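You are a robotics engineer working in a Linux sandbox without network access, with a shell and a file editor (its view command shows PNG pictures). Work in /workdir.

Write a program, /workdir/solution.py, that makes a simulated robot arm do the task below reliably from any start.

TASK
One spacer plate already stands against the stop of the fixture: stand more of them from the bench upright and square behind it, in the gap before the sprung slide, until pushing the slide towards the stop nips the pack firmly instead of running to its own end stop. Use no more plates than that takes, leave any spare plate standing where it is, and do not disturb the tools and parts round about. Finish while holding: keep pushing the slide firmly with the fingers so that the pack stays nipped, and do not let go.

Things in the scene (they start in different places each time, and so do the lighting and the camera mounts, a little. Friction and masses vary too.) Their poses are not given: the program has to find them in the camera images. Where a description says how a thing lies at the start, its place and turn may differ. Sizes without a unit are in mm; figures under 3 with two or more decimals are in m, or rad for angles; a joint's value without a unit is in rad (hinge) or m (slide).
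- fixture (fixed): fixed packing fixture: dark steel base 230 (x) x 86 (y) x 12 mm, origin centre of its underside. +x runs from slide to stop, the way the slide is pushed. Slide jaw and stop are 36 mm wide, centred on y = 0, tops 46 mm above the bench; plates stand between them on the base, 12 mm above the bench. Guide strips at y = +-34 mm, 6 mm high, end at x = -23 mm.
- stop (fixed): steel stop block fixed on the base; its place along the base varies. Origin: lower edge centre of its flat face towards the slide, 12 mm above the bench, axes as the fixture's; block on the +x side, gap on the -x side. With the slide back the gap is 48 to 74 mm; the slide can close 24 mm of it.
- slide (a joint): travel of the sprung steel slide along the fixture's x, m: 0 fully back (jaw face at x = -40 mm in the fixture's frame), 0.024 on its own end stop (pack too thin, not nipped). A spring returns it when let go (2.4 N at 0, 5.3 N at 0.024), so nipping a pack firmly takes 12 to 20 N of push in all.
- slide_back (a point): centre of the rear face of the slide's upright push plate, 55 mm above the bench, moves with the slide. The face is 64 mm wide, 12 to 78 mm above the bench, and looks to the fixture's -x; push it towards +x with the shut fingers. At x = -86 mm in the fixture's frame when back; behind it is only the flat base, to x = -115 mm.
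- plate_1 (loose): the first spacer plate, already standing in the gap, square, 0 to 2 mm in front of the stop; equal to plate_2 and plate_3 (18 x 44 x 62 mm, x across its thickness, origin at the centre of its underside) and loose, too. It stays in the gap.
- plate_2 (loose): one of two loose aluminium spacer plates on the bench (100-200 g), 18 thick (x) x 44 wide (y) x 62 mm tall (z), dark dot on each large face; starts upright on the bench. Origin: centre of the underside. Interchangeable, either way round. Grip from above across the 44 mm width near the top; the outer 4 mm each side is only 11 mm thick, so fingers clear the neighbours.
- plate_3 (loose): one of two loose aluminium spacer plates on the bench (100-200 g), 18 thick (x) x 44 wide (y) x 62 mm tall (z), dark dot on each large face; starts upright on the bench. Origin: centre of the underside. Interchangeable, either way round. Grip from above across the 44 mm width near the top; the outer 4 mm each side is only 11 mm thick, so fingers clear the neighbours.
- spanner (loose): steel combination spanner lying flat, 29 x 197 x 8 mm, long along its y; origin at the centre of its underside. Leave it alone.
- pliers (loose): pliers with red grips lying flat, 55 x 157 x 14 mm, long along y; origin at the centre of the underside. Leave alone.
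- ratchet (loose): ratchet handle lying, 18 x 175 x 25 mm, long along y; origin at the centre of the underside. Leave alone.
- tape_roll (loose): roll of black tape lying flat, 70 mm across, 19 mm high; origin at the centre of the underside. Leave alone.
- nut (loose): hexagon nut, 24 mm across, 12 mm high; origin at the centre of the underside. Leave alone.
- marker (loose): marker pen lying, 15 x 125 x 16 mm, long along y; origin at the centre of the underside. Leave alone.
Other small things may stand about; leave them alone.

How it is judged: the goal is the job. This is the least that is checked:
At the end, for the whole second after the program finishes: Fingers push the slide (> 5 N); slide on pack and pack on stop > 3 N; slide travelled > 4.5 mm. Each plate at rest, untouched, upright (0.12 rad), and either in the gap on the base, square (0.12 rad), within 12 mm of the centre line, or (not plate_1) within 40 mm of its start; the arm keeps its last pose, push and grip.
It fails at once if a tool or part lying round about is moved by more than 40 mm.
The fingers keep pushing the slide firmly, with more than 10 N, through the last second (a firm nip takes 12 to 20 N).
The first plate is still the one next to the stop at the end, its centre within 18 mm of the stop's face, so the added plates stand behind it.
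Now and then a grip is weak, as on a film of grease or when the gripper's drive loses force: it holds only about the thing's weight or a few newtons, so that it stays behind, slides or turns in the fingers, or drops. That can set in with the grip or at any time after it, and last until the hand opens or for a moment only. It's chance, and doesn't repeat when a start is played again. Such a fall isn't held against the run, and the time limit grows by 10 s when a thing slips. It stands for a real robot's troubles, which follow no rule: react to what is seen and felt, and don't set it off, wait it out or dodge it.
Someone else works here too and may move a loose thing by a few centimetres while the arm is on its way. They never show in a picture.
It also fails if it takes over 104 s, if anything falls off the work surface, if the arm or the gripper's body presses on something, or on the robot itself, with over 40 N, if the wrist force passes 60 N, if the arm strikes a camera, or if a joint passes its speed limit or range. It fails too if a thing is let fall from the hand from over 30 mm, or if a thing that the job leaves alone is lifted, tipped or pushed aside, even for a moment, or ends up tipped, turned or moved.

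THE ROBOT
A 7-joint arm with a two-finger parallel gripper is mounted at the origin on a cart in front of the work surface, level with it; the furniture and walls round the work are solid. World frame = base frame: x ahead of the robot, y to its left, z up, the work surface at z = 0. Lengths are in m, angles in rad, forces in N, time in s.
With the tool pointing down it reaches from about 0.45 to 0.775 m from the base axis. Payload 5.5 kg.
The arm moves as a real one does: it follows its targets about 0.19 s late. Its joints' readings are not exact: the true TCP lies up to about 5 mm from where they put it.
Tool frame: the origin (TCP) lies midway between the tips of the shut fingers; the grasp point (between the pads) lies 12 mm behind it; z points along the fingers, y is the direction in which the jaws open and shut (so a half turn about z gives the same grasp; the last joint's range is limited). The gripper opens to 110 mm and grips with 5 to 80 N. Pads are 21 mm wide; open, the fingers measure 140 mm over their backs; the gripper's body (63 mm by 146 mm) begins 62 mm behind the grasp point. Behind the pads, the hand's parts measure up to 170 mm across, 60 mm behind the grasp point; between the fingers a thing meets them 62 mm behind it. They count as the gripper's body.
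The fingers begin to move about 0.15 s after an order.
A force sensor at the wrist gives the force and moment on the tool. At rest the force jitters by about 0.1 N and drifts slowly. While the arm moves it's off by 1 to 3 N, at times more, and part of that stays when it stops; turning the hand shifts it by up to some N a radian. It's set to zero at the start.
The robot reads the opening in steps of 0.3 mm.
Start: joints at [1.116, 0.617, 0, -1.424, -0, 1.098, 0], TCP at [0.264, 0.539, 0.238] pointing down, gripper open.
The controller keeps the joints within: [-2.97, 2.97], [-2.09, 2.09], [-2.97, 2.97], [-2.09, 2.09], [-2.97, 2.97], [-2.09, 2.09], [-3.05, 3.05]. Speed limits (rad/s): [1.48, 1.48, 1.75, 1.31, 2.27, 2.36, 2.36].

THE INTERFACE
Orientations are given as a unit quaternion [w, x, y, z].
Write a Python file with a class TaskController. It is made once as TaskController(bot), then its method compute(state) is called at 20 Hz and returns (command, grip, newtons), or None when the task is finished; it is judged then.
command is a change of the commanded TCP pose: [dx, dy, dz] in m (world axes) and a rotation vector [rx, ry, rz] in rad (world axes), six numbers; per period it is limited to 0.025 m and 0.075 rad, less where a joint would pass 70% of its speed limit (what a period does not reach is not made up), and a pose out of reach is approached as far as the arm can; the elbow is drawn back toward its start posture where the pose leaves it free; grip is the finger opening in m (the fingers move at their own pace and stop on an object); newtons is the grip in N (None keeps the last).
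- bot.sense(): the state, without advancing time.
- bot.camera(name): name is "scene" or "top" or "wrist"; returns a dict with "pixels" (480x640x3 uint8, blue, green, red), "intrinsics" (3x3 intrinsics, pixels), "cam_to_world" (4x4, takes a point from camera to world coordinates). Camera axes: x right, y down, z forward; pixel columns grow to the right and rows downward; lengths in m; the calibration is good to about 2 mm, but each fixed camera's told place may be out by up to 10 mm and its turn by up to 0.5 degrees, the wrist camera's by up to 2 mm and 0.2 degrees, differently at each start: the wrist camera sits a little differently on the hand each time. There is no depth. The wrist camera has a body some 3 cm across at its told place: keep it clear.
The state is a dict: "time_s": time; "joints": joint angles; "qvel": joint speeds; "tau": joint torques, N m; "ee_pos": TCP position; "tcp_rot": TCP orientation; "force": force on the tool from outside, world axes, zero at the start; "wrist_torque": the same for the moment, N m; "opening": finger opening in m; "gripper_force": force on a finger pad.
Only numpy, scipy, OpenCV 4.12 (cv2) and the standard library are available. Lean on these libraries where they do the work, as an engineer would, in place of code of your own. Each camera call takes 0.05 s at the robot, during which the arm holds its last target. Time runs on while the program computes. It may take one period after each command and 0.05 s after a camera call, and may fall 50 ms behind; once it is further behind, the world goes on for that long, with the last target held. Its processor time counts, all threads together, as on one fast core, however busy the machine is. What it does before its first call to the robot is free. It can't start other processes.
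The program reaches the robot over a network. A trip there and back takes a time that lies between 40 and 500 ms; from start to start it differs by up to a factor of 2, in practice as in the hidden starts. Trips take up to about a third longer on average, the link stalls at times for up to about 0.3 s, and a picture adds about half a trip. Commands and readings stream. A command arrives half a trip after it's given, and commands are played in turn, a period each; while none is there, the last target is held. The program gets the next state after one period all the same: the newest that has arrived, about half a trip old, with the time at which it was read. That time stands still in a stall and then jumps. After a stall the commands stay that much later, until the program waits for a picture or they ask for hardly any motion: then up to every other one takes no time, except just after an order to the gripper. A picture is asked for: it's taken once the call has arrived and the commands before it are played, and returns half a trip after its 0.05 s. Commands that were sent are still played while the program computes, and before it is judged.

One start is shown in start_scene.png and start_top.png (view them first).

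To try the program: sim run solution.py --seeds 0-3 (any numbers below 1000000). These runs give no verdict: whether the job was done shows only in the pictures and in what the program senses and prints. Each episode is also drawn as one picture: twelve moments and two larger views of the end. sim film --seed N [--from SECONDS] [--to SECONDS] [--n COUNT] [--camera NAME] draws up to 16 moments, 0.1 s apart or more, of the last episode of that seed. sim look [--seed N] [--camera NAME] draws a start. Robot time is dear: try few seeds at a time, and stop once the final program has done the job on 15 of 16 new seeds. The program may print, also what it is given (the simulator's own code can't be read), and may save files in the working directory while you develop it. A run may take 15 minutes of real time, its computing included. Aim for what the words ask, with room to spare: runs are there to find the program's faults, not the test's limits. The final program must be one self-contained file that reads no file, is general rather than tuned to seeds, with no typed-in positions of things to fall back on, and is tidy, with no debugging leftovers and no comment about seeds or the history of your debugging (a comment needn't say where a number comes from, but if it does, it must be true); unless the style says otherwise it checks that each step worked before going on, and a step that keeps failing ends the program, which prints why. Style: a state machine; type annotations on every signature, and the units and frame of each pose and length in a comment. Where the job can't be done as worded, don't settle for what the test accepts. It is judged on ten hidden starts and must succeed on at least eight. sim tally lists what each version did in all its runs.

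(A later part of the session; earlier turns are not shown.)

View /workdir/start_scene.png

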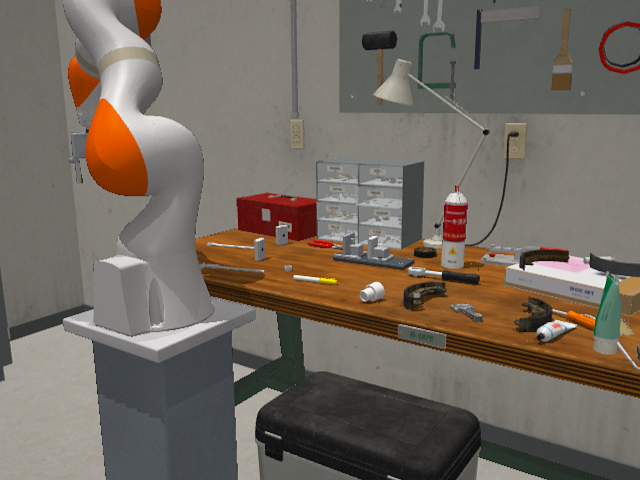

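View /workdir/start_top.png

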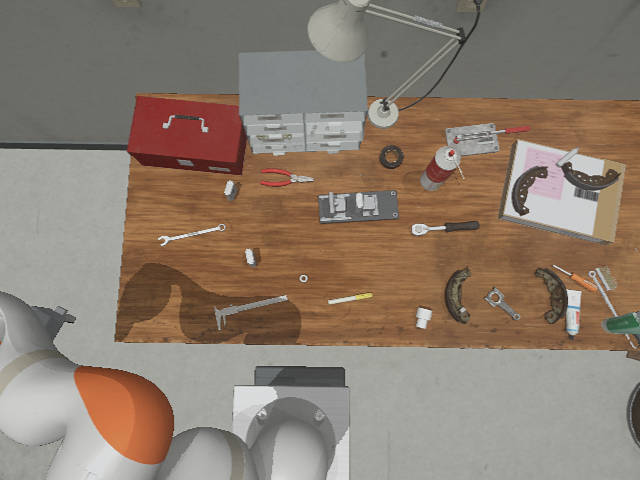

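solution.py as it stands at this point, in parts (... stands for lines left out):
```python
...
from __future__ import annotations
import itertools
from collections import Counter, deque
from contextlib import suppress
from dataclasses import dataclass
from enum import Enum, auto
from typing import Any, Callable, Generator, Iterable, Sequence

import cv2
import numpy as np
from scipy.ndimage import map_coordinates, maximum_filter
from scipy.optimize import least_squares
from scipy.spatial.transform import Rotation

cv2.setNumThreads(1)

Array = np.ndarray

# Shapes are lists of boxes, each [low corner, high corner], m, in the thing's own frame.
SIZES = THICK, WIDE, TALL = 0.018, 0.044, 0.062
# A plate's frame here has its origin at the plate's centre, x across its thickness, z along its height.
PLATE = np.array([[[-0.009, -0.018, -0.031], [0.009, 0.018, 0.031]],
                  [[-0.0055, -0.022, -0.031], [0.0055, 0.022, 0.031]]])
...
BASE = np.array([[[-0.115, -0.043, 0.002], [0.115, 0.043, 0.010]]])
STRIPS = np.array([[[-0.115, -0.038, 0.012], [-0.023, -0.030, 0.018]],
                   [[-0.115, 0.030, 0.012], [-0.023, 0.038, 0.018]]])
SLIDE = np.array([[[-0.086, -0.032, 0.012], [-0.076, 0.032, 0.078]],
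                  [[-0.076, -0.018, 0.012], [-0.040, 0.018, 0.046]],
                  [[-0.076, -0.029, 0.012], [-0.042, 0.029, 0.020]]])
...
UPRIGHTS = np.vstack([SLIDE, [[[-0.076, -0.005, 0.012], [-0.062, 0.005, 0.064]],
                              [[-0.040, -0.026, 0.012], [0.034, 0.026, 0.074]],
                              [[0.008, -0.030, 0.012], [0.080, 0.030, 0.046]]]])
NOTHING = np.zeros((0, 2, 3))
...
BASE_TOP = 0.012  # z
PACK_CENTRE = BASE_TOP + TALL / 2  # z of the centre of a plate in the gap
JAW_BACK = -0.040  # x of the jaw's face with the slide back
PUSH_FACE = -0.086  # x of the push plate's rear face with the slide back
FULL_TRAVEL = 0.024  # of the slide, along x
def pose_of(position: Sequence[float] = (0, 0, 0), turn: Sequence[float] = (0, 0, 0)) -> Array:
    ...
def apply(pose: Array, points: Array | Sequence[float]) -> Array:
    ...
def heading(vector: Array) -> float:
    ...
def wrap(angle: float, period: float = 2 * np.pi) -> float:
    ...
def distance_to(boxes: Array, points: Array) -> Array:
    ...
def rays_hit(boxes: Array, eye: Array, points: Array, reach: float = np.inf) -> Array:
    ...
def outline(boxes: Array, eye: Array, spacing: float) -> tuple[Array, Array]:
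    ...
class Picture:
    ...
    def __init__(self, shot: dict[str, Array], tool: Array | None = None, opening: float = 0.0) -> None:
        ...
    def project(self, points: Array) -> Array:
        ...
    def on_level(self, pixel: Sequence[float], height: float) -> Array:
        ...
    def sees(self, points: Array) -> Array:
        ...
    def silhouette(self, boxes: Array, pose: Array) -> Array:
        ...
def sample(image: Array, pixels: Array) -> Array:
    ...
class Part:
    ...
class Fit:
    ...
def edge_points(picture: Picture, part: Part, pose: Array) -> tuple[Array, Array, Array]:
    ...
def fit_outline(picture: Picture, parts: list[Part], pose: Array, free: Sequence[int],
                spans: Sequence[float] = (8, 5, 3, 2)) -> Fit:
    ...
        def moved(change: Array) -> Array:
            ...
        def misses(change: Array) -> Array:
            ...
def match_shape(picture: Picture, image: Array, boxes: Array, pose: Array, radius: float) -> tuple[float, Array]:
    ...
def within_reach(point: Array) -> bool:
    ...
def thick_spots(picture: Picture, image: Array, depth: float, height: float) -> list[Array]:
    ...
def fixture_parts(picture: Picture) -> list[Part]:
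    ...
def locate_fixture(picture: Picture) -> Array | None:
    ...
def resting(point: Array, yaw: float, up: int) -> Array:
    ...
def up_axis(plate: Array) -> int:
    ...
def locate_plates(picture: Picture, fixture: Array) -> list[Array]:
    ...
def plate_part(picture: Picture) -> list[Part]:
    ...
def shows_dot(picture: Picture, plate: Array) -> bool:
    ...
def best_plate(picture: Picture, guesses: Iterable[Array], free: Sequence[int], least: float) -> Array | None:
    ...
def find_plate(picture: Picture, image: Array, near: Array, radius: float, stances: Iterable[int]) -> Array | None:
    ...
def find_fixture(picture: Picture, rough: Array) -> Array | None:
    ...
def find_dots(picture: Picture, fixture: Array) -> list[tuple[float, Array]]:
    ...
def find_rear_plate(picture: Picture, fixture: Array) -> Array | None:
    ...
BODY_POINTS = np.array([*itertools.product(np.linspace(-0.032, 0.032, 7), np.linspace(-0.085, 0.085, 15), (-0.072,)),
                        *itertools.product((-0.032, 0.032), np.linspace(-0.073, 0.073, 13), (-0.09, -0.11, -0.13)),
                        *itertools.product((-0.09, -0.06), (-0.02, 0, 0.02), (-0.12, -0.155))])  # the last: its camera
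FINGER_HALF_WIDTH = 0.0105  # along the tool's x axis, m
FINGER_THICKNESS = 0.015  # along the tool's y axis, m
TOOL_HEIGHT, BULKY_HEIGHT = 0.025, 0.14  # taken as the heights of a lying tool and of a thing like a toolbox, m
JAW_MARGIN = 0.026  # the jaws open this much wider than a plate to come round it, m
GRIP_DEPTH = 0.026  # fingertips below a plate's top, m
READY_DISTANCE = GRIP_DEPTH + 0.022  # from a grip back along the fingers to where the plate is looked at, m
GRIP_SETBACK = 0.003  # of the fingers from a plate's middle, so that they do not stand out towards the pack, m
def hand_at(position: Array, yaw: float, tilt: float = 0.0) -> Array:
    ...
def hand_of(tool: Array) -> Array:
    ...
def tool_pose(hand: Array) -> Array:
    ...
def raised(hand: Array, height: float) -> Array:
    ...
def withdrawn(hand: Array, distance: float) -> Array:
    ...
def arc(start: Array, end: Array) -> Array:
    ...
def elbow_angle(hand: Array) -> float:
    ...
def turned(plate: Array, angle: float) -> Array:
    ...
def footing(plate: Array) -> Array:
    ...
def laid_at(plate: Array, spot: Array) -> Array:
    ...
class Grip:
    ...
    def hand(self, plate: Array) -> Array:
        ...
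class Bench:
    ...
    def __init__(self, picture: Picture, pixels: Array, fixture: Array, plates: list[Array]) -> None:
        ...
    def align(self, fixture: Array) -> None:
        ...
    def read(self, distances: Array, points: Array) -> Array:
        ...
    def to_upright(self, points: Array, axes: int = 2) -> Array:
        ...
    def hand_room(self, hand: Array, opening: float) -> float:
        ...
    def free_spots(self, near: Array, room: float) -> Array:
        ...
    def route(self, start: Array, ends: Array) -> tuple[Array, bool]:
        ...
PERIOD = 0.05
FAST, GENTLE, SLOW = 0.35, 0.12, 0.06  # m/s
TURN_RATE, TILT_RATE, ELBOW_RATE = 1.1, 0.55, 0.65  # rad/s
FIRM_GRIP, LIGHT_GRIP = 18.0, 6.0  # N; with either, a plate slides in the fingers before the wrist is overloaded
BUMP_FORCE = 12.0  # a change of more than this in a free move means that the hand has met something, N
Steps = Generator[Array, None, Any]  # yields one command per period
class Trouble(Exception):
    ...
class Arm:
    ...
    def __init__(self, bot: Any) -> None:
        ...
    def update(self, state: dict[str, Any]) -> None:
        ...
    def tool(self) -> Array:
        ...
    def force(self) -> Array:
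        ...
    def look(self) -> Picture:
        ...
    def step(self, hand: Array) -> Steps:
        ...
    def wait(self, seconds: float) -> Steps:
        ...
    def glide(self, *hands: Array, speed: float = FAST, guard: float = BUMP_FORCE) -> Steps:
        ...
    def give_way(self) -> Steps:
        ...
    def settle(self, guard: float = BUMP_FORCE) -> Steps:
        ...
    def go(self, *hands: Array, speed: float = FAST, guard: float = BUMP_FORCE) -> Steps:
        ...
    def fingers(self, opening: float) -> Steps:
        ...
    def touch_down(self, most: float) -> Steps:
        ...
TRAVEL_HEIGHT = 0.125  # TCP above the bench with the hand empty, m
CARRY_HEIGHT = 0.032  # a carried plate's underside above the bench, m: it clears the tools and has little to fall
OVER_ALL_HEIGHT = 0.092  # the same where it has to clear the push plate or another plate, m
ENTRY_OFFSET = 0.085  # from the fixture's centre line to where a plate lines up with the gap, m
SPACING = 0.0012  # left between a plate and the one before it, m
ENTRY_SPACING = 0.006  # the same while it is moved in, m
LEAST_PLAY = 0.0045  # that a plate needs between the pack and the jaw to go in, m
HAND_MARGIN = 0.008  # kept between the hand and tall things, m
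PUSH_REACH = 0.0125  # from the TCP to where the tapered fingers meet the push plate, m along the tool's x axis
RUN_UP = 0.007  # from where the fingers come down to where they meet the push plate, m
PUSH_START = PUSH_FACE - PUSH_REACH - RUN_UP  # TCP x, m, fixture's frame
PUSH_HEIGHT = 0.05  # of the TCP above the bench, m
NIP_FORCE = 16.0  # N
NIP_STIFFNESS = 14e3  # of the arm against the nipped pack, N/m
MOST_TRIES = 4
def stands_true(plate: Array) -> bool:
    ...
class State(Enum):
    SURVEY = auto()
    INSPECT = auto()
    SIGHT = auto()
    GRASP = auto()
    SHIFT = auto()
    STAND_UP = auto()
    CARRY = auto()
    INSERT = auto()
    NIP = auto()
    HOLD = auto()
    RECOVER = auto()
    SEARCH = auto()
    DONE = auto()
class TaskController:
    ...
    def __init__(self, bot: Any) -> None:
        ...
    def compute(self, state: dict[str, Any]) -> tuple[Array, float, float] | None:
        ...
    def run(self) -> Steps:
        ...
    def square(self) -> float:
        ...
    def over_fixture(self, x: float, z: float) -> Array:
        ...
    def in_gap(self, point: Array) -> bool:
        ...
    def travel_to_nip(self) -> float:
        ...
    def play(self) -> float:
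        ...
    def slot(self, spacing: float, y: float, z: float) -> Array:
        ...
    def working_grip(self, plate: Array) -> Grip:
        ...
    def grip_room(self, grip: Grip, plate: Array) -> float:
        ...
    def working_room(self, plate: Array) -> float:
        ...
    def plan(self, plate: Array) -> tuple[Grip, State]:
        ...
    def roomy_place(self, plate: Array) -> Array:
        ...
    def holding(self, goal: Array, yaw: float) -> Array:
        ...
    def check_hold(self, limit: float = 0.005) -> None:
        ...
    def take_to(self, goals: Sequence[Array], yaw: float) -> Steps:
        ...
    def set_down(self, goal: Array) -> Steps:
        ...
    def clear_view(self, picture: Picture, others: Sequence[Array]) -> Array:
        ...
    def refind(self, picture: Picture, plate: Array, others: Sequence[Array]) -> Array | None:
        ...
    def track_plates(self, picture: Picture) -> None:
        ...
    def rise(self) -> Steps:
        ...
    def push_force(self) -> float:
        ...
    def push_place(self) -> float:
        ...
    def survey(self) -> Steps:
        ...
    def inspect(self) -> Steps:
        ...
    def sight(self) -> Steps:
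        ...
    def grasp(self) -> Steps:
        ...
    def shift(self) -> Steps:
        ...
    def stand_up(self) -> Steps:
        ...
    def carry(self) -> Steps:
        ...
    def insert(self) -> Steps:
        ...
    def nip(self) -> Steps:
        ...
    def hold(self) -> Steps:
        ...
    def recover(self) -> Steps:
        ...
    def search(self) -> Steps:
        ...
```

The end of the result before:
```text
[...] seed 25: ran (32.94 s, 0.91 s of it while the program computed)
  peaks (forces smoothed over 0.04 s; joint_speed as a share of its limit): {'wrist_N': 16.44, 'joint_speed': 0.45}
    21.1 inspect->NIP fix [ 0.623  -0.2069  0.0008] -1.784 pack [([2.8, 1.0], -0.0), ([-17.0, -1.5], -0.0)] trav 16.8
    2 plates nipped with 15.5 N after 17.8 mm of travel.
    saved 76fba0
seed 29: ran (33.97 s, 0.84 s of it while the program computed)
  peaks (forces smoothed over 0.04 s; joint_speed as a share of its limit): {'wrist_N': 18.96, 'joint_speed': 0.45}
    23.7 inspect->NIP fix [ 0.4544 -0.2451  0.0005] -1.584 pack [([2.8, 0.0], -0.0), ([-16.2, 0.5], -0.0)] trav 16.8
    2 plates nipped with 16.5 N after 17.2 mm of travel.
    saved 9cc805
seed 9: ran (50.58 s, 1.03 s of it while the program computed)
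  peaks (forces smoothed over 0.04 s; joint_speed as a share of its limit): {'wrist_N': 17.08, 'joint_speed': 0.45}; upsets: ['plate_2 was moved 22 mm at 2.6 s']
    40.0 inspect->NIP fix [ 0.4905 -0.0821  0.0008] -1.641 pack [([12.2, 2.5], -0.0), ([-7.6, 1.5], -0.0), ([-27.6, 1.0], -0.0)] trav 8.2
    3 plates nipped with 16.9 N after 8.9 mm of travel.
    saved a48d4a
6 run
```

```bash
cd /workdir; sed -n '1,/^class Arm/p' solution.py; python3 - <<'E'
import ast,re
src=open('solution.py').read(); t=ast.parse(src)
for n in ast.walk(t):
    if isinstance(n,ast.FunctionDef):
        if n.returns is None or any(a.annotation is None and a.arg!='self' for a in n.args.args): print('unannotated',n.name)
        if len(re.findall(r'\b'+n.name+r'\b',src))<2: print('unused',n.name)
for w in set(re.findall(r'\b[A-Z][A-Za-z_]{3,}\b',src)):
    if len(re.findall(r'\b'+w+r'\b',src))<2 and (w.isupper() or w in src.split('cv2.setNum')[0]): print('once',w)
E
```

```text
"""Stand spacer plates in the packing fixture, then nip the pack with the slide.

Lengths are in m, angles in rad, forces in N and times in s.  A pose is a 4x4
matrix that takes points from a thing's own frame to the world (robot base)
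frame, unless its comment names another frame.
"""
from __future__ import annotations

import itertools
from collections import Counter, deque
from contextlib import suppress
from dataclasses import dataclass
from enum import Enum, auto
from typing import Any, Callable, Generator, Iterable, Sequence

import cv2
import numpy as np
from scipy.ndimage import map_coordinates, maximum_filter
from scipy.optimize import least_squares
from scipy.spatial.transform import Rotation

cv2.setNumThreads(1)

Array = np.ndarray

# Shapes are lists of boxes, each [low corner, high corner], m, in the thing's own frame.
SIZES = THICK, WIDE, TALL = 0.018, 0.044, 0.062
# A plate's frame here has its origin at the plate's centre, x across its thickness, z along its height.
PLATE = np.array([[[-0.009, -0.018, -0.031], [0.009, 0.018, 0.031]],
                  [[-0.0055, -0.022, -0.031], [0.0055, 0.022, 0.031]]])
# The base's edges are rounded, so a slightly smaller box has its outline.
BASE = np.array([[[-0.115, -0.043, 0.002], [0.115, 0.043, 0.010]]])
STRIPS = np.array([[[-0.115, -0.038, 0.012], [-0.023, -0.030, 0.018]],
                   [[-0.115, 0.030, 0.012], [-0.023, 0.038, 0.018]]])
SLIDE = np.array([[[-0.086, -0.032, 0.012], [-0.076, 0.032, 0.078]],
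                  [[-0.076, -0.018, 0.012], [-0.040, 0.018, 0.046]],
                  [[-0.076, -0.029, 0.012], [-0.042, 0.029, 0.020]]])
# All that may stand up from the base: the slide, the pack wherever it is, and the stop.
UPRIGHTS = np.vstack([SLIDE, [[[-0.076, -0.005, 0.012], [-0.062, 0.005, 0.064]],
                              [[-0.040, -0.026, 0.012], [0.034, 0.026, 0.074]],
                              [[0.008, -0.030, 0.012], [0.080, 0.030, 0.046]]]])
NOTHING = np.zeros((0, 2, 3))

# Places in the fixture's frame, m.
BASE_TOP = 0.012  # z
PACK_CENTRE = BASE_TOP + TALL / 2  # z of the centre of a plate in the gap
JAW_BACK = -0.040  # x of the jaw's face with the slide back
PUSH_FACE = -0.086  # x of the push plate's rear face with the slide back
FULL_TRAVEL = 0.024  # of the slide, along x


# ---------------------------------------------------------------- geometry

def pose_of(position: Sequence[float] = (0, 0, 0), turn: Sequence[float] = (0, 0, 0)) -> Array:
    """The pose with a position (m) and a rotation vector (rad), both in the parent frame."""
    pose = np.eye(4)
    pose[:3, :3] = Rotation.from_rotvec(turn).as_matrix()
    pose[:3, 3] = position
    return pose


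def apply(pose: Array, points: Array | Sequence[float]) -> Array:
    """Points (m) taken from the pose's own frame to its parent frame."""
    return np.asarray(points) @ pose[:3, :3].T + pose[:3, 3]


def heading(vector: Array) -> float:
    """The direction of a vector about z, rad."""
    return float(np.arctan2(vector[1], vector[0]))


def wrap(angle: float, period: float = 2 * np.pi) -> float:
    """The angle (rad) brought into +-period / 2."""
    return (angle + period / 2) % period - period / 2


def distance_to(boxes: Array, points: Array) -> Array:
    """The distance (m) from each point to the nearest box, in the same frame; points may leave out z."""
    points, boxes = points[..., None, :], boxes[..., :points.shape[-1]]
    return np.linalg.norm(points - np.clip(points, boxes[:, 0], boxes[:, 1]), axis=-1).min(axis=-1)


def rays_hit(boxes: Array, eye: Array, points: Array, reach: float = np.inf) -> Array:
    """Which rays from eye through points (m, boxes' frame) meet a box within reach times their length."""
    t = (boxes[None] - eye) / (points - eye + 1e-12)[:, None, None, :]
    enter, leave = t.min(axis=2).max(axis=2), t.max(axis=2).min(axis=2)
    return ((enter < leave) & (enter < reach)).any(axis=1)


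def outline(boxes: Array, eye: Array, spacing: float) -> tuple[Array, Array]:
    """Points on a shape's silhouette as seen from eye, and their outward normals (m, shape's frame)."""
    points, along = [], []
    for box, axis, i, j in itertools.product(boxes, range(3), (0, 1), (0, 1)):
        count = max(1, int((box[1, axis] - box[0, axis]) / spacing))
        edge = np.empty((count, 3))
        edge[:, axis] = np.linspace(box[0, axis], box[1, axis], 2 * count + 1)[1::2]
        edge[:, axis - 1], edge[:, axis - 2] = box[i, axis - 1], box[j, axis - 2]
        points.append(edge)
        along.append(np.tile(np.eye(3)[axis], (count, 1)))
    points = np.vstack(points)
    normals = np.cross(np.vstack(along), points - eye)
    normals /= np.linalg.norm(normals, axis=1, keepdims=True) + 1e-12
    ahead, behind = (rays_hit(boxes, eye, points + side * 2e-5 * normals) for side in (1, -1))
    keep = ahead != behind
    return points[keep], np.where(ahead[:, None], -normals, normals)[keep]


# ---------------------------------------------------------------- vision

class Picture:
    """A calibrated picture, with the maps that tell bare metal from the wooden bench."""

    def __init__(self, shot: dict[str, Array], tool: Array | None = None, opening: float = 0.0) -> None:
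        """tool (TCP pose) and opening (m) are given for the wrist camera, which sees the hand."""
        self.intrinsics = np.asarray(shot["intrinsics"], float)
        self.pose = np.asarray(shot["cam_to_world"], float)
        self.eye = self.pose[:3, 3]
        self.to_camera = np.linalg.inv(self.pose)
        blue, green, red = cv2.split(cv2.GaussianBlur(shot["pixels"].astype(np.float32), (0, 0), 0.6))
        self.bright = blue
        self.metal = blue - 0.55 * red  # higher on metal than on wood, whether that is lit or shaded
        tint = (np.abs(red - blue) + np.abs(green - blue) / 2) / (red + blue + 10)
        self.grey = np.clip(1.25 - tint / 0.32, 0, 1)  # 1 on metal, 0 on wood, in light and shade alike
        self.light = self.grey * np.clip((blue - 40) / 50, 0, 1)  # as grey, but 0 on black things
        self.tool = tool
        self.hand = NOTHING  # fingers and body, m, tool frame
        if tool is not None:
            near, far = opening / 2 - 0.002, opening / 2 + 0.018
            self.hand = np.array([[[-0.013, near, -0.08], [0.013, far, 0.002]],
                                  [[-0.013, -far, -0.08], [0.013, -near, 0.002]],
                                  [[-0.032, -0.09, -0.13], [0.032, 0.09, -0.087]]])
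            self.light *= 1 - self.silhouette(self.hand[:2], tool)

    def project(self, points: Array) -> Array:
        """Pixels (column, row) of world points (m)."""
        image = apply(self.to_camera, points) @ self.intrinsics.T
        return image[..., :2] / image[..., 2:]

    def on_level(self, pixel: Sequence[float], height: float) -> Array:
        """The world point (m) seen at a pixel, given its height above the bench (m)."""
        ray = self.pose[:3, :3] @ np.linalg.solve(self.intrinsics, [*pixel, 1.0])
        return self.eye + ray * (height - self.eye[2]) / ray[2]

    def sees(self, points: Array) -> Array:
        """Which world points (m) lie inside the picture and clear of the hand."""
        pixels = self.project(points)
        seen = ((pixels > 4) & (pixels < np.array(self.grey.shape[::-1]) - 5)).all(axis=1)
        if self.tool is not None:
            to_tool = np.linalg.inv(self.tool)
            seen &= ~rays_hit(self.hand, apply(to_tool, self.eye), apply(to_tool, points), 1.0)
        return seen

    def silhouette(self, boxes: Array, pose: Array) -> Array:
        """The mask of a shape at a pose."""
        mask = np.zeros(self.grey.shape, np.uint8)
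        for box in boxes:
            corners = apply(pose, list(itertools.product(*box.T)))
            if apply(self.to_camera, corners)[:, 2].min() > 0.02:
                cv2.fillConvexPoly(mask, cv2.convexHull(np.int32(self.project(corners) * 16)), 1, shift=4)
        return mask


def sample(image: Array, pixels: Array) -> Array:
    """An image's values at pixels (column, row), interpolated."""
    return map_coordinates(image, [pixels[..., 1], pixels[..., 0]], order=1, mode="nearest")


@dataclass
class Part:
    """A shape whose outline shows in a map of a picture as a step down, going outwards."""
    boxes: Array
    image: Array
    contrast: float  # the least step that counts
    hidden_by: Array  # boxes in the same frame that may stand in front of it


@dataclass
class Fit:
    """A pose found in a picture, and the share of the visible outline that agrees with it."""
    pose: Array
    support: float


def edge_points(picture: Picture, part: Part, pose: Array) -> tuple[Array, Array, Array]:
    """A part's visible outline: points (m, own frame), their pixels and their normals in the picture."""
    eye = apply(np.linalg.inv(pose), picture.eye)
    points, normals = outline(part.boxes, eye, 0.002)
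    keep = picture.sees(apply(pose, points)) & ~rays_hit(part.hidden_by, eye, points + 0.001 * normals, 1.0)
    points, normals = points[keep], normals[keep]
    pixels = picture.project(apply(pose, points))
    normals = picture.project(apply(pose, points + 1e-4 * normals)) - pixels
    return points, pixels, normals / np.linalg.norm(normals, axis=1, keepdims=True)


def fit_outline(picture: Picture, parts: list[Part], pose: Array, free: Sequence[int],
                spans: Sequence[float] = (8, 5, 3, 2)) -> Fit:
    """Draw a pose onto the edges in a picture, looking spans pixels either way in turn.

    free lists what may change: 0-2 shifts along and 3-5 turns about the thing's own axes.
    """
    support = 0.0
    for span in spans:
        offsets = np.arange(-span, span + 0.01, 0.25)
        found, total = [], 0
        for part in parts:
            points, pixels, normals = edge_points(picture, part, pose)
            lines = pixels[:, None] + offsets[:, None] * normals[:, None]
            steps = sample(part.image, lines - normals[:, None]) - sample(part.image, lines + normals[:, None])
            best = steps.argmax(axis=1)
            good = (steps.max(axis=1) > part.contrast) & (best > 0) & (best < len(offsets) - 1)
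            found.append((points[good], lines[np.arange(len(best)), best][good], normals[good]))
            total += len(points)
        points, edges, normals = (np.vstack(column) for column in zip(*found))
        if len(points) < 12:
            return Fit(pose, 0.0)

        def moved(change: Array) -> Array:
            twist = np.zeros(6)
            twist[list(free)] = change
            return pose @ pose_of(twist[:3] * 1e-3, twist[3:] * 0.03)

        def misses(change: Array) -> Array:
            across = ((picture.project(apply(moved(change), points)) - edges) * normals).sum(axis=1)
            return np.r_[across, 0.1 * change]

        result = least_squares(misses, np.zeros(len(free)), loss="cauchy", f_scale=span / 4, max_nfev=12)
        pose = moved(result.x)
        support = float((np.abs(result.fun[:len(points)]) < 1.2).sum() / total)
    return Fit(pose, support)


def match_shape(picture: Picture, image: Array, boxes: Array, pose: Array, radius: float) -> tuple[float, Array]:
    """Slide a shape up to radius (m) over the bench to where the image is full inside it and empty round it.

    Returns the score, 1 at best, and the pose there.
    """
    centre = picture.project(pose[:3, 3])
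    scale = picture.intrinsics[0, 0] / np.linalg.norm(pose[:3, 3] - picture.eye)  # pixels per m
    rim, slack = max(2, round(0.004 * scale)), round(radius * scale)
    mask = picture.silhouette(boxes, pose)
    x, y, width, height = cv2.boundingRect(mask)
    if width == 0:
        return 0.0, pose
    inner = np.pad(mask[y:y + height, x:x + width], rim)
    ring = cv2.dilate(inner, cv2.getStructuringElement(cv2.MORPH_ELLIPSE, (2 * rim + 1,) * 2)) - inner
    kernel = np.float32(inner / inner.sum() - ring / ring.sum())
    margin = slack + rim
    padded = cv2.copyMakeBorder(image, *[margin] * 4, cv2.BORDER_CONSTANT)
    scores = cv2.matchTemplate(padded[y:y + height + 2 * margin, x:x + width + 2 * margin], kernel, cv2.TM_CCORR)
    _, score, _, place = cv2.minMaxLoc(scores)
    found = pose.copy()
    found[:3, 3] = picture.on_level(centre + place - slack, pose[2, 3])
    return score, found


def within_reach(point: Array) -> bool:
    """Whether a world point (m) lies on the stretch of bench that the hand can get to."""
    return point[0] > 0.3 and 0.40 < np.hypot(point[0], point[1]) < 0.82


def thick_spots(picture: Picture, image: Array, depth: float, height: float) -> list[Array]:
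    """World points (m) at a height, within reach, that lie at least depth (m) inside a patch of the image."""
    inside = cv2.distanceTransform(np.uint8(image > 0.5), cv2.DIST_L2, 5)
    least = depth * picture.intrinsics[0, 0] / (picture.eye[2] - height)
    peaks = np.uint8((inside >= least) & (inside == maximum_filter(inside, 7)))
    centres = cv2.connectedComponentsWithStats(cv2.dilate(peaks, np.ones((3, 3))))[3][1:]
    return [point for point in (picture.on_level(centre, height) for centre in centres) if within_reach(point)]


def fixture_parts(picture: Picture) -> list[Part]:
    """The fixture's fixed edges."""
    return [Part(BASE, picture.grey, 0.25, SLIDE), Part(STRIPS, picture.bright, 12, SLIDE)]


def locate_fixture(picture: Picture) -> Array | None:
    """The fixture's rough pose from the top camera."""
    matches = [match_shape(picture, picture.grey, BASE, pose_of(spot * [1, 1, 0], (0, 0, yaw)), 0.07)
               for spot in thick_spots(picture, picture.grey, 0.028, 0.01) for yaw in np.arange(0, np.pi, 0.1)]
    score, pose = max(matches, key=lambda match: match[0], default=(0.0, None))
    if score < 0.6:
        return None
    pose = fit_outline(picture, fixture_parts(picture)[:1], pose, (0, 1, 5), (3, 2)).pose
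    return max((pose, pose @ pose_of(turn=(0, 0, np.pi))),  # the bright strips mark the slide's end
               key=lambda way: picture.bright[picture.silhouette(STRIPS, way) > 0].mean())


def resting(point: Array, yaw: float, up: int) -> Array:
    """The pose of a plate whose axis `up` is vertical, resting on the level of a world point (m)."""
    tip = ((0, -np.pi / 2, 0), (np.pi / 2, 0, 0), (0, 0, 0))[up]
    return pose_of(point + [0, 0, SIZES[up] / 2], (0, 0, yaw)) @ pose_of(turn=tip)


def up_axis(plate: Array) -> int:
    """Which of a plate's own axes is nearest to vertical; 2 when it stands."""
    return int(np.abs(plate[2, :3]).argmax())


def locate_plates(picture: Picture, fixture: Array) -> list[Array]:
    """Rough poses of what looks like standing plates from the top camera, the likeliest first."""
    image = picture.light * (1 - picture.silhouette(np.vstack([BASE, SLIDE]), fixture))
    tops = PLATE.copy()
    tops[:, 0, 2] = TALL / 2
    rated = []
    for spot in thick_spots(picture, image, 0.008, TALL / 2):
        for yaw in np.arange(0, np.pi, np.pi / 16):
            score, pose = match_shape(picture, image, PLATE, resting(spot * [1, 1, 0], yaw, 2), 0.015)
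< truncated lines 307-334 >
...: float) -> Array | None:
    """The best fitting plate pose from some guesses, if at least the share `least` of its outline shows."""
    fits = [fit_outline(picture, plate_part(picture), guess, free) for guess in guesses]
    fits = [fit for fit in fits if fit.support > least and shows_dot(picture, fit.pose)]
    return max(fits, key=lambda fit: fit.support).pose if fits else None


def find_plate(picture: Picture, image: Array, near: Array, radius: float, stances: Iterable[int]) -> Array | None:
    """A plate that fills the image and rests within about radius (m) of a world point on the bench."""
    fits = []
    for up in stances:
        poses = [match_shape(picture, image, PLATE, resting(near, yaw, up), radius)[1]
                 for yaw in np.arange(0, np.pi, np.pi / 12)]
        matches = [match_shape(picture, image, PLATE, pose, 0.01) for pose in poses]  # in the right perspective
        for _, pose in sorted(matches, key=lambda match: -match[0])[:3]:
            fit = fit_outline(picture, plate_part(picture), pose, (0, 1, 2, 3 + up), (14, 8, 5, 3, 2))
            if fit.support > 0.65 and -0.008 < fit.pose[2, 3] - pose[2, 3] < 0.018 and shows_dot(picture, fit.pose):
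                fits.append(fit)
    return max(fits, key=lambda fit: fit.support).pose if fits else None


def find_fixture(picture: Picture, rough: Array) -> Array | None:
    """The fixture's pose from the wrist camera, given its rough pose."""
    _, pose = max((match_shape(picture, picture.grey, BASE, rough @ pose_of(turn=(0, 0, yaw)), 0.03)
                   for yaw in (-0.06, -0.03, 0, 0.03, 0.06)), key=lambda match: match[0])
    fit = fit_outline(picture, fixture_parts(picture), pose, (0, 1, 2, 5))
    return fit.pose if fit.support > 0.6 else None


def find_dots(picture: Picture, fixture: Array) -> list[tuple[float, Array]]:
    """How dark, from 0 to 1, and where (m, fixture's frame) the spots are that may be dots of plates in the gap."""
    xs, ys = np.arange(JAW_BACK - 0.002, 0.024, 0.0002), np.arange(-0.04, 0.04, 0.0005)
    heights = PACK_CENTRE + np.r_[np.linspace(-0.005, 0.005, 7), 0.013, 0.019]  # across a dot, and above it
    points = np.stack(np.meshgrid(xs, ys, heights, indexing="ij"), axis=-1)
    values = sample(picture.bright, picture.project(apply(fixture, points)))
    level, above = values[..., :7].mean(axis=2), values[..., 7:].mean(axis=2)
    flank = cv2.blur(level, (9, 1))
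    around = np.min([flank[:, :-44], flank[:, 44:], cv2.blur(above, (21, 1))[:, 22:-22]], axis=0)
    darkness = 1 - cv2.blur(level, (21, 1))[:, 22:-22] / (around + 1)
    xs, ys = np.meshgrid(xs, ys[22:-22], indexing="ij")
    darkness[(xs < JAW_BACK + 0.008) & (np.abs(ys) > 0.014)] = 0  # the dark slots beside the jaw
    peaks = (darkness > 0.1) & (darkness == maximum_filter(darkness, 41))
    return [(depth, np.array([x, y, PACK_CENTRE])) for depth, x, y in zip(darkness[peaks], xs[peaks], ys[peaks])]


def find_rear_plate(picture: Picture, fixture: Array) -> Array | None:
    """The pose, in the fixture's frame, of the upright plate in the gap that is nearest to the slide.

    A plate's outline can be lost against the base, so this goes by the dot on its face and by the
    edge between that face and its brighter top, which must lie straight above the dot.
    """
    lines = [pose_of([shift, 0, 0], (0, 0, yaw))
             for shift in np.arange(-0.0016, 0.0017, 0.0002) for yaw in np.arange(-0.42, 0.43, 0.03)]
    edge = list(itertools.product((-0.0006, 0.0006), np.linspace(-0.016, 0.016, 17), (TALL / 2,)))
    edges = np.array([apply(line, edge) for line in lines])
    found = []
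    for depth, dot in find_dots(picture, fixture):
        before, after = np.split(sample(picture.bright, picture.project(apply(fixture, dot + edges))), 2, axis=1)
        rise = np.quantile((after - before) / (after + before + 1), 0.35, axis=1)
        if rise.max() > 0.01:
            trust = 1.0 if abs(dot[1]) < 0.01 else 0.4  # shadows beside the pack can pass for dots
            found.append((trust * depth * min(rise.max(), 0.03), pose_of(dot) @ lines[rise.argmax()]))
        elif depth > 0.25 and abs(dot[1]) < 0.01:  # the top may be lit just as the face is
            found.append((depth * 0.01, pose_of(dot)))
    return max(found, key=lambda face: face[0])[1] @ pose_of([THICK / 2, 0, 0]) if found else None


# ---------------------------------------------------------------- hand poses and room to move

# Points on the hand that come nearest to things, m, tool frame.
BODY_POINTS = np.array([*itertools.product(np.linspace(-0.032, 0.032, 7), np.linspace(-0.085, 0.085, 15), (-0.072,)),
                        *itertools.product((-0.032, 0.032), np.linspace(-0.073, 0.073, 13), (-0.09, -0.11, -0.13)),
                        *itertools.product((-0.09, -0.06), (-0.02, 0, 0.02), (-0.12, -0.155))])  # the last: its camera
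FINGER_HALF_WIDTH = 0.0105  # along the tool's x axis, m
FINGER_THICKNESS = 0.015  # along the tool's y axis, m
TOOL_HEIGHT, BULKY_HEIGHT = 0.025, 0.14  # taken as the heights of a lying tool and of a thing like a toolbox, m
JAW_MARGIN = 0.026  # the jaws open this much wider than a plate to come round it, m
GRIP_DEPTH = 0.026  # fingertips below a plate's top, m
READY_DISTANCE = GRIP_DEPTH + 0.022  # from a grip back along the fingers to where the plate is looked at, m
GRIP_SETBACK = 0.003  # of the fingers from a plate's middle, so that they do not stand out towards the pack, m


def hand_at(position: Array, yaw: float, tilt: float = 0.0) -> Array:
    """A hand pose: TCP x, y, z (m, world), heading of the tool's x axis and lean of the fingers towards it (rad).

    The heading is wound so that passing straight between two hand poses keeps the last joint in range.
    """
    middle = heading(position) + np.pi
    return np.r_[position, middle + wrap(yaw - middle), tilt]


def hand_of(tool: Array) -> Array:
    """The hand pose nearest to a TCP pose."""
    return hand_at(tool[:3, 3], heading(tool[:3, 1]) + np.pi / 2, np.arctan2(tool[2, 0], -tool[2, 2]))


def tool_pose(hand: Array) -> Array:
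    """The TCP's pose for a hand pose."""
    return pose_of(hand[:3], Rotation.from_euler("ZXY", [hand[3], np.pi, hand[4]]).as_rotvec())


def raised(hand: Array, height: float) -> Array:
    """A hand pose with the TCP's height (m, world) changed."""
    return np.r_[hand[:2], height, hand[3:]]


def withdrawn(hand: Array, distance: float) -> Array:
    """A hand pose drawn back along the fingers by a distance (m)."""
    return np.r_[hand[:3] - distance * tool_pose(hand)[:3, 2], hand[3:]]


def arc(start: Array, end: Array) -> Array:
    """Hand poses from after start to end that swing round the robot's base instead of cutting close to it."""
    hands = np.linspace(start, end, 9)
    radius, bearing = np.linspace(*([np.hypot(*hand[:2]), heading(hand)] for hand in (start, end)), 9).T
    hands[:, 0], hands[:, 1] = radius * np.cos(bearing), radius * np.sin(bearing)
    return hands[1:]


def elbow_angle(hand: Array) -> float:
    """About how far the elbow is bent at a hand pose, rad."""
    span = np.linalg.norm(withdrawn(hand, 0.284)[:3] - [0, 0, 0.36])  # from the shoulder to the wrist, m
    return float(2 * np.arccos(min(span / 0.82, 0.98)))


def turned(plate: Array, angle: float) -> Array:
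    """A plate's pose after a turn (rad) about the vertical through its centre."""
    return pose_of(plate[:3, 3], (0, 0, angle)) @ pose_of(-plate[:3, 3]) @ plate


def footing(plate: Array) -> Array:
    """The world point (m) below a resting plate's centre on the surface that it rests on."""
    return plate[:3, 3] - [0, 0, SIZES[up_axis(plate)] / 2]


def laid_at(plate: Array, spot: Array) -> Array:
    """The resting pose on a world point (m) with the same side up and the same heading as a plate's pose."""
    up = up_axis(plate)
    righting, _ = Rotation.align_vectors([0, 0, np.sign(plate[2, up])], plate[:3, up])
    return pose_of(spot + [0, 0, SIZES[up] / 2], (righting * Rotation.from_matrix(plate[:3, :3])).as_rotvec())


@dataclass
class Grip:
    """A way to take a plate."""
    jaws: int  # the plate's axis along which the jaws close
    yaw: float  # of the two headings that do so, the one nearer to this is taken, rad, world
    tilt: float = 0.0  # rad

    def hand(self, plate: Array) -> Array:
        """The hand pose for this grip on a resting plate."""
        height = SIZES[up_axis(plate)]
        level = max(height - GRIP_DEPTH, 0.007, 0.003 + FINGER_HALF_WIDTH * abs(np.sin(self.tilt)))
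        yaw = self.yaw + wrap(heading(plate[:3, self.jaws]) + np.pi / 2 - self.yaw, np.pi)
        if abs(wrap(yaw - heading(plate[:3, 3]))) < 0.5:  # too near the last joint's limit
            yaw += np.pi
        back = GRIP_SETBACK if height == TALL else 0.0
        return hand_at(plate[:3, 3] + [-back * np.cos(yaw), -back * np.sin(yaw), level - height / 2], yaw, self.tilt)


class Bench:
    """What stands where on the bench, and how much room that leaves."""

    def __init__(self, picture: Picture, pixels: Array, fixture: Array, plates: list[Array]) -> None:
        """picture and pixels are the top camera's, and the poses are those found in it."""
        self.picture = picture
        self.fixture = fixture  # pose
        self.spares = plates  # poses of the plates that stand where they started
        self.error = np.zeros(3)  # the top camera's idea of a place less the wrist camera's, m, world axes
        metres = picture.eye[2] / picture.intrinsics[0, 0]  # per pixel
        hsv = cv2.cvtColor(cv2.GaussianBlur(pixels, (0, 0), 0.8), cv2.COLOR_BGR2HSV)
        things = np.uint8(cv2.inRange(hsv, (6, 70, 15), (22, 255, 255)) == 0)  # all that is not wood
        bulky = cv2.morphologyEx(things, cv2.MORPH_OPEN, np.ones((round(0.055 / metres) * 2 + 1,) * 2))
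        for plate in plates:
            things[cv2.dilate(picture.silhouette(PLATE, plate), np.ones((5, 5))) > 0] = 0
        self.thing_map, self.bulky_map = (cv2.distanceTransform(1 - mask, cv2.DIST_L2, 5) * metres
                                          for mask in (things, bulky))

    def align(self, fixture: Array) -> None:
        """Take out the top camera's error, given the fixture's pose from the wrist camera."""
        self.error = self.fixture[:3, 3] - fixture[:3, 3]
        self.spares = [pose_of(-self.error) @ plate for plate in self.spares]

    def read(self, distances: Array, points: Array) -> Array:
        """A map's values (m) below world points (m)."""
        pixels = self.picture.project((points + self.error) * [1, 1, 0])
        return sample(distances, pixels.reshape(-1, 2)).reshape(pixels.shape[:-1])

    def to_upright(self, points: Array, axes: int = 2) -> Array:
        """The distance (m) from world points (m) to what stands on the fixture or to a spare plate.

        It is measured on the level with two axes, and in space with three.
        """
        shapes = [(UPRIGHTS, self.fixture)] + [(PLATE, plate) for plate in self.spares]
        return np.min([distance_to(boxes, apply(np.linalg.inv(pose), points)[..., :axes])
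                       for boxes, pose in shapes], axis=0)

    def hand_room(self, hand: Array, opening: float) -> float:
        """The least distance (m) between the hand, with the jaws at an opening (m), and the things round it.

        It is 0 for a pose that the arm cannot take up or draw back from.
        """
        if not all(0.45 < elbow_angle(pose) < 2.05 for pose in (hand, withdrawn(hand, READY_DISTANCE))):
            return 0.0
        reach = opening / 2 + FINGER_THICKNESS
        fingers = list(itertools.product((-FINGER_HALF_WIDTH, FINGER_HALF_WIDTH), (-reach, reach), (0, -0.025, -0.05)))
        points = apply(tool_pose(hand), np.vstack([BODY_POINTS, fingers]))
        local = apply(np.linalg.inv(self.fixture), points)
        # The map shows tools a little too large.
        tools = np.maximum(self.read(self.thing_map, points) + 0.003, local[:, 2] - TOOL_HEIGHT)
        bulky = np.maximum(self.read(self.bulky_map, points), local[:, 2] - BULKY_HEIGHT)
        return float(np.min([tools, bulky, self.to_upright(points, 3), distance_to(np.vstack([BASE, STRIPS]), local)]))

    def free_spots(self, near: Array, room: float) -> Array:
        """World points (m) on the bench within easy reach with room (m) round them, the nearest first."""
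        spots = np.mgrid[-0.4:0.401:0.016, -0.4:0.401:0.016, 0:1].reshape(3, -1).T + [*near[:2], self.fixture[2, 3]]
        free = np.minimum(self.read(self.thing_map, spots), self.to_upright(spots) - 0.015) > room
        spots = spots[free & (np.abs(np.hypot(spots[:, 0], spots[:, 1]) - 0.6) < 0.14)]
        return spots[np.argsort(np.linalg.norm(spots[:, :2] - near[:2], axis=1))]

    def route(self, start: Array, ends: Array) -> tuple[Array, bool]:
        """A way with one bend for a carried plate from start to one of the ends, over bare bench where it can.

        All are world points (m).  Returns the bend and the end, at z = 0, and whether the way passes
        beside, not over, everything upright.
        """
        grid = np.mgrid[-0.3:0.301:0.025, -0.3:0.301:0.025, 0:1].reshape(3, -1).T + (start + ends.mean(axis=0)) / 2
        ways = np.array([[start, bend, end] for end in ends for bend in (start, *grid)]) * [1, 1, 0]
        share = np.linspace(0, 1, 25)[:, None]
        points = ways[:, :2, None] * (1 - share) + ways[:, 1:, None] * share
        clearance = self.to_upright(points)
        blocked = clearance < 0.036
        cost = (1 + 300 * blocked + 60 * np.clip(0.06 - clearance, 0, None)
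                + 200 * np.clip(0.04 - self.read(self.thing_map, points), 0, None)
                + 600 * np.clip(0.11 - self.read(self.bulky_map, points), 0, None)
                + 600 * np.clip(np.abs(np.linalg.norm(points, axis=-1) - 0.6) - 0.15, 0, None))
        for plate in self.spares:  # someone may have moved it a little
            cost += 400 * np.clip(0.1 - np.linalg.norm(points[..., :2] - plate[:2, 3], axis=-1), 0, None)
        lengths = np.linalg.norm(np.diff(ways, axis=1), axis=-1)
        best = ((cost.mean(axis=2) * lengths).sum(axis=1) + 0.05 * cost[:, 1, -1]).argmin()
        return ways[best, 1:], not blocked[best].any()


# ---------------------------------------------------------------- motion

PERIOD = 0.05
FAST, GENTLE, SLOW = 0.35, 0.12, 0.06  # m/s
TURN_RATE, TILT_RATE, ELBOW_RATE = 1.1, 0.55, 0.65  # rad/s
FIRM_GRIP, LIGHT_GRIP = 18.0, 6.0  # N; with either, a plate slides in the fingers before the wrist is overloaded
BUMP_FORCE = 12.0  # a change of more than this in a free move means that the hand has met something, N

Steps = Generator[Array, None, Any]  # yields one command per period


class Trouble(Exception):
    """A step has not worked."""


class Arm:
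unused compute
once Lengths
once BORDER_CONSTANT
once Stand
once MORPH_OPEN
once MORPH_ELLIPSE
once TM_CCORR
```

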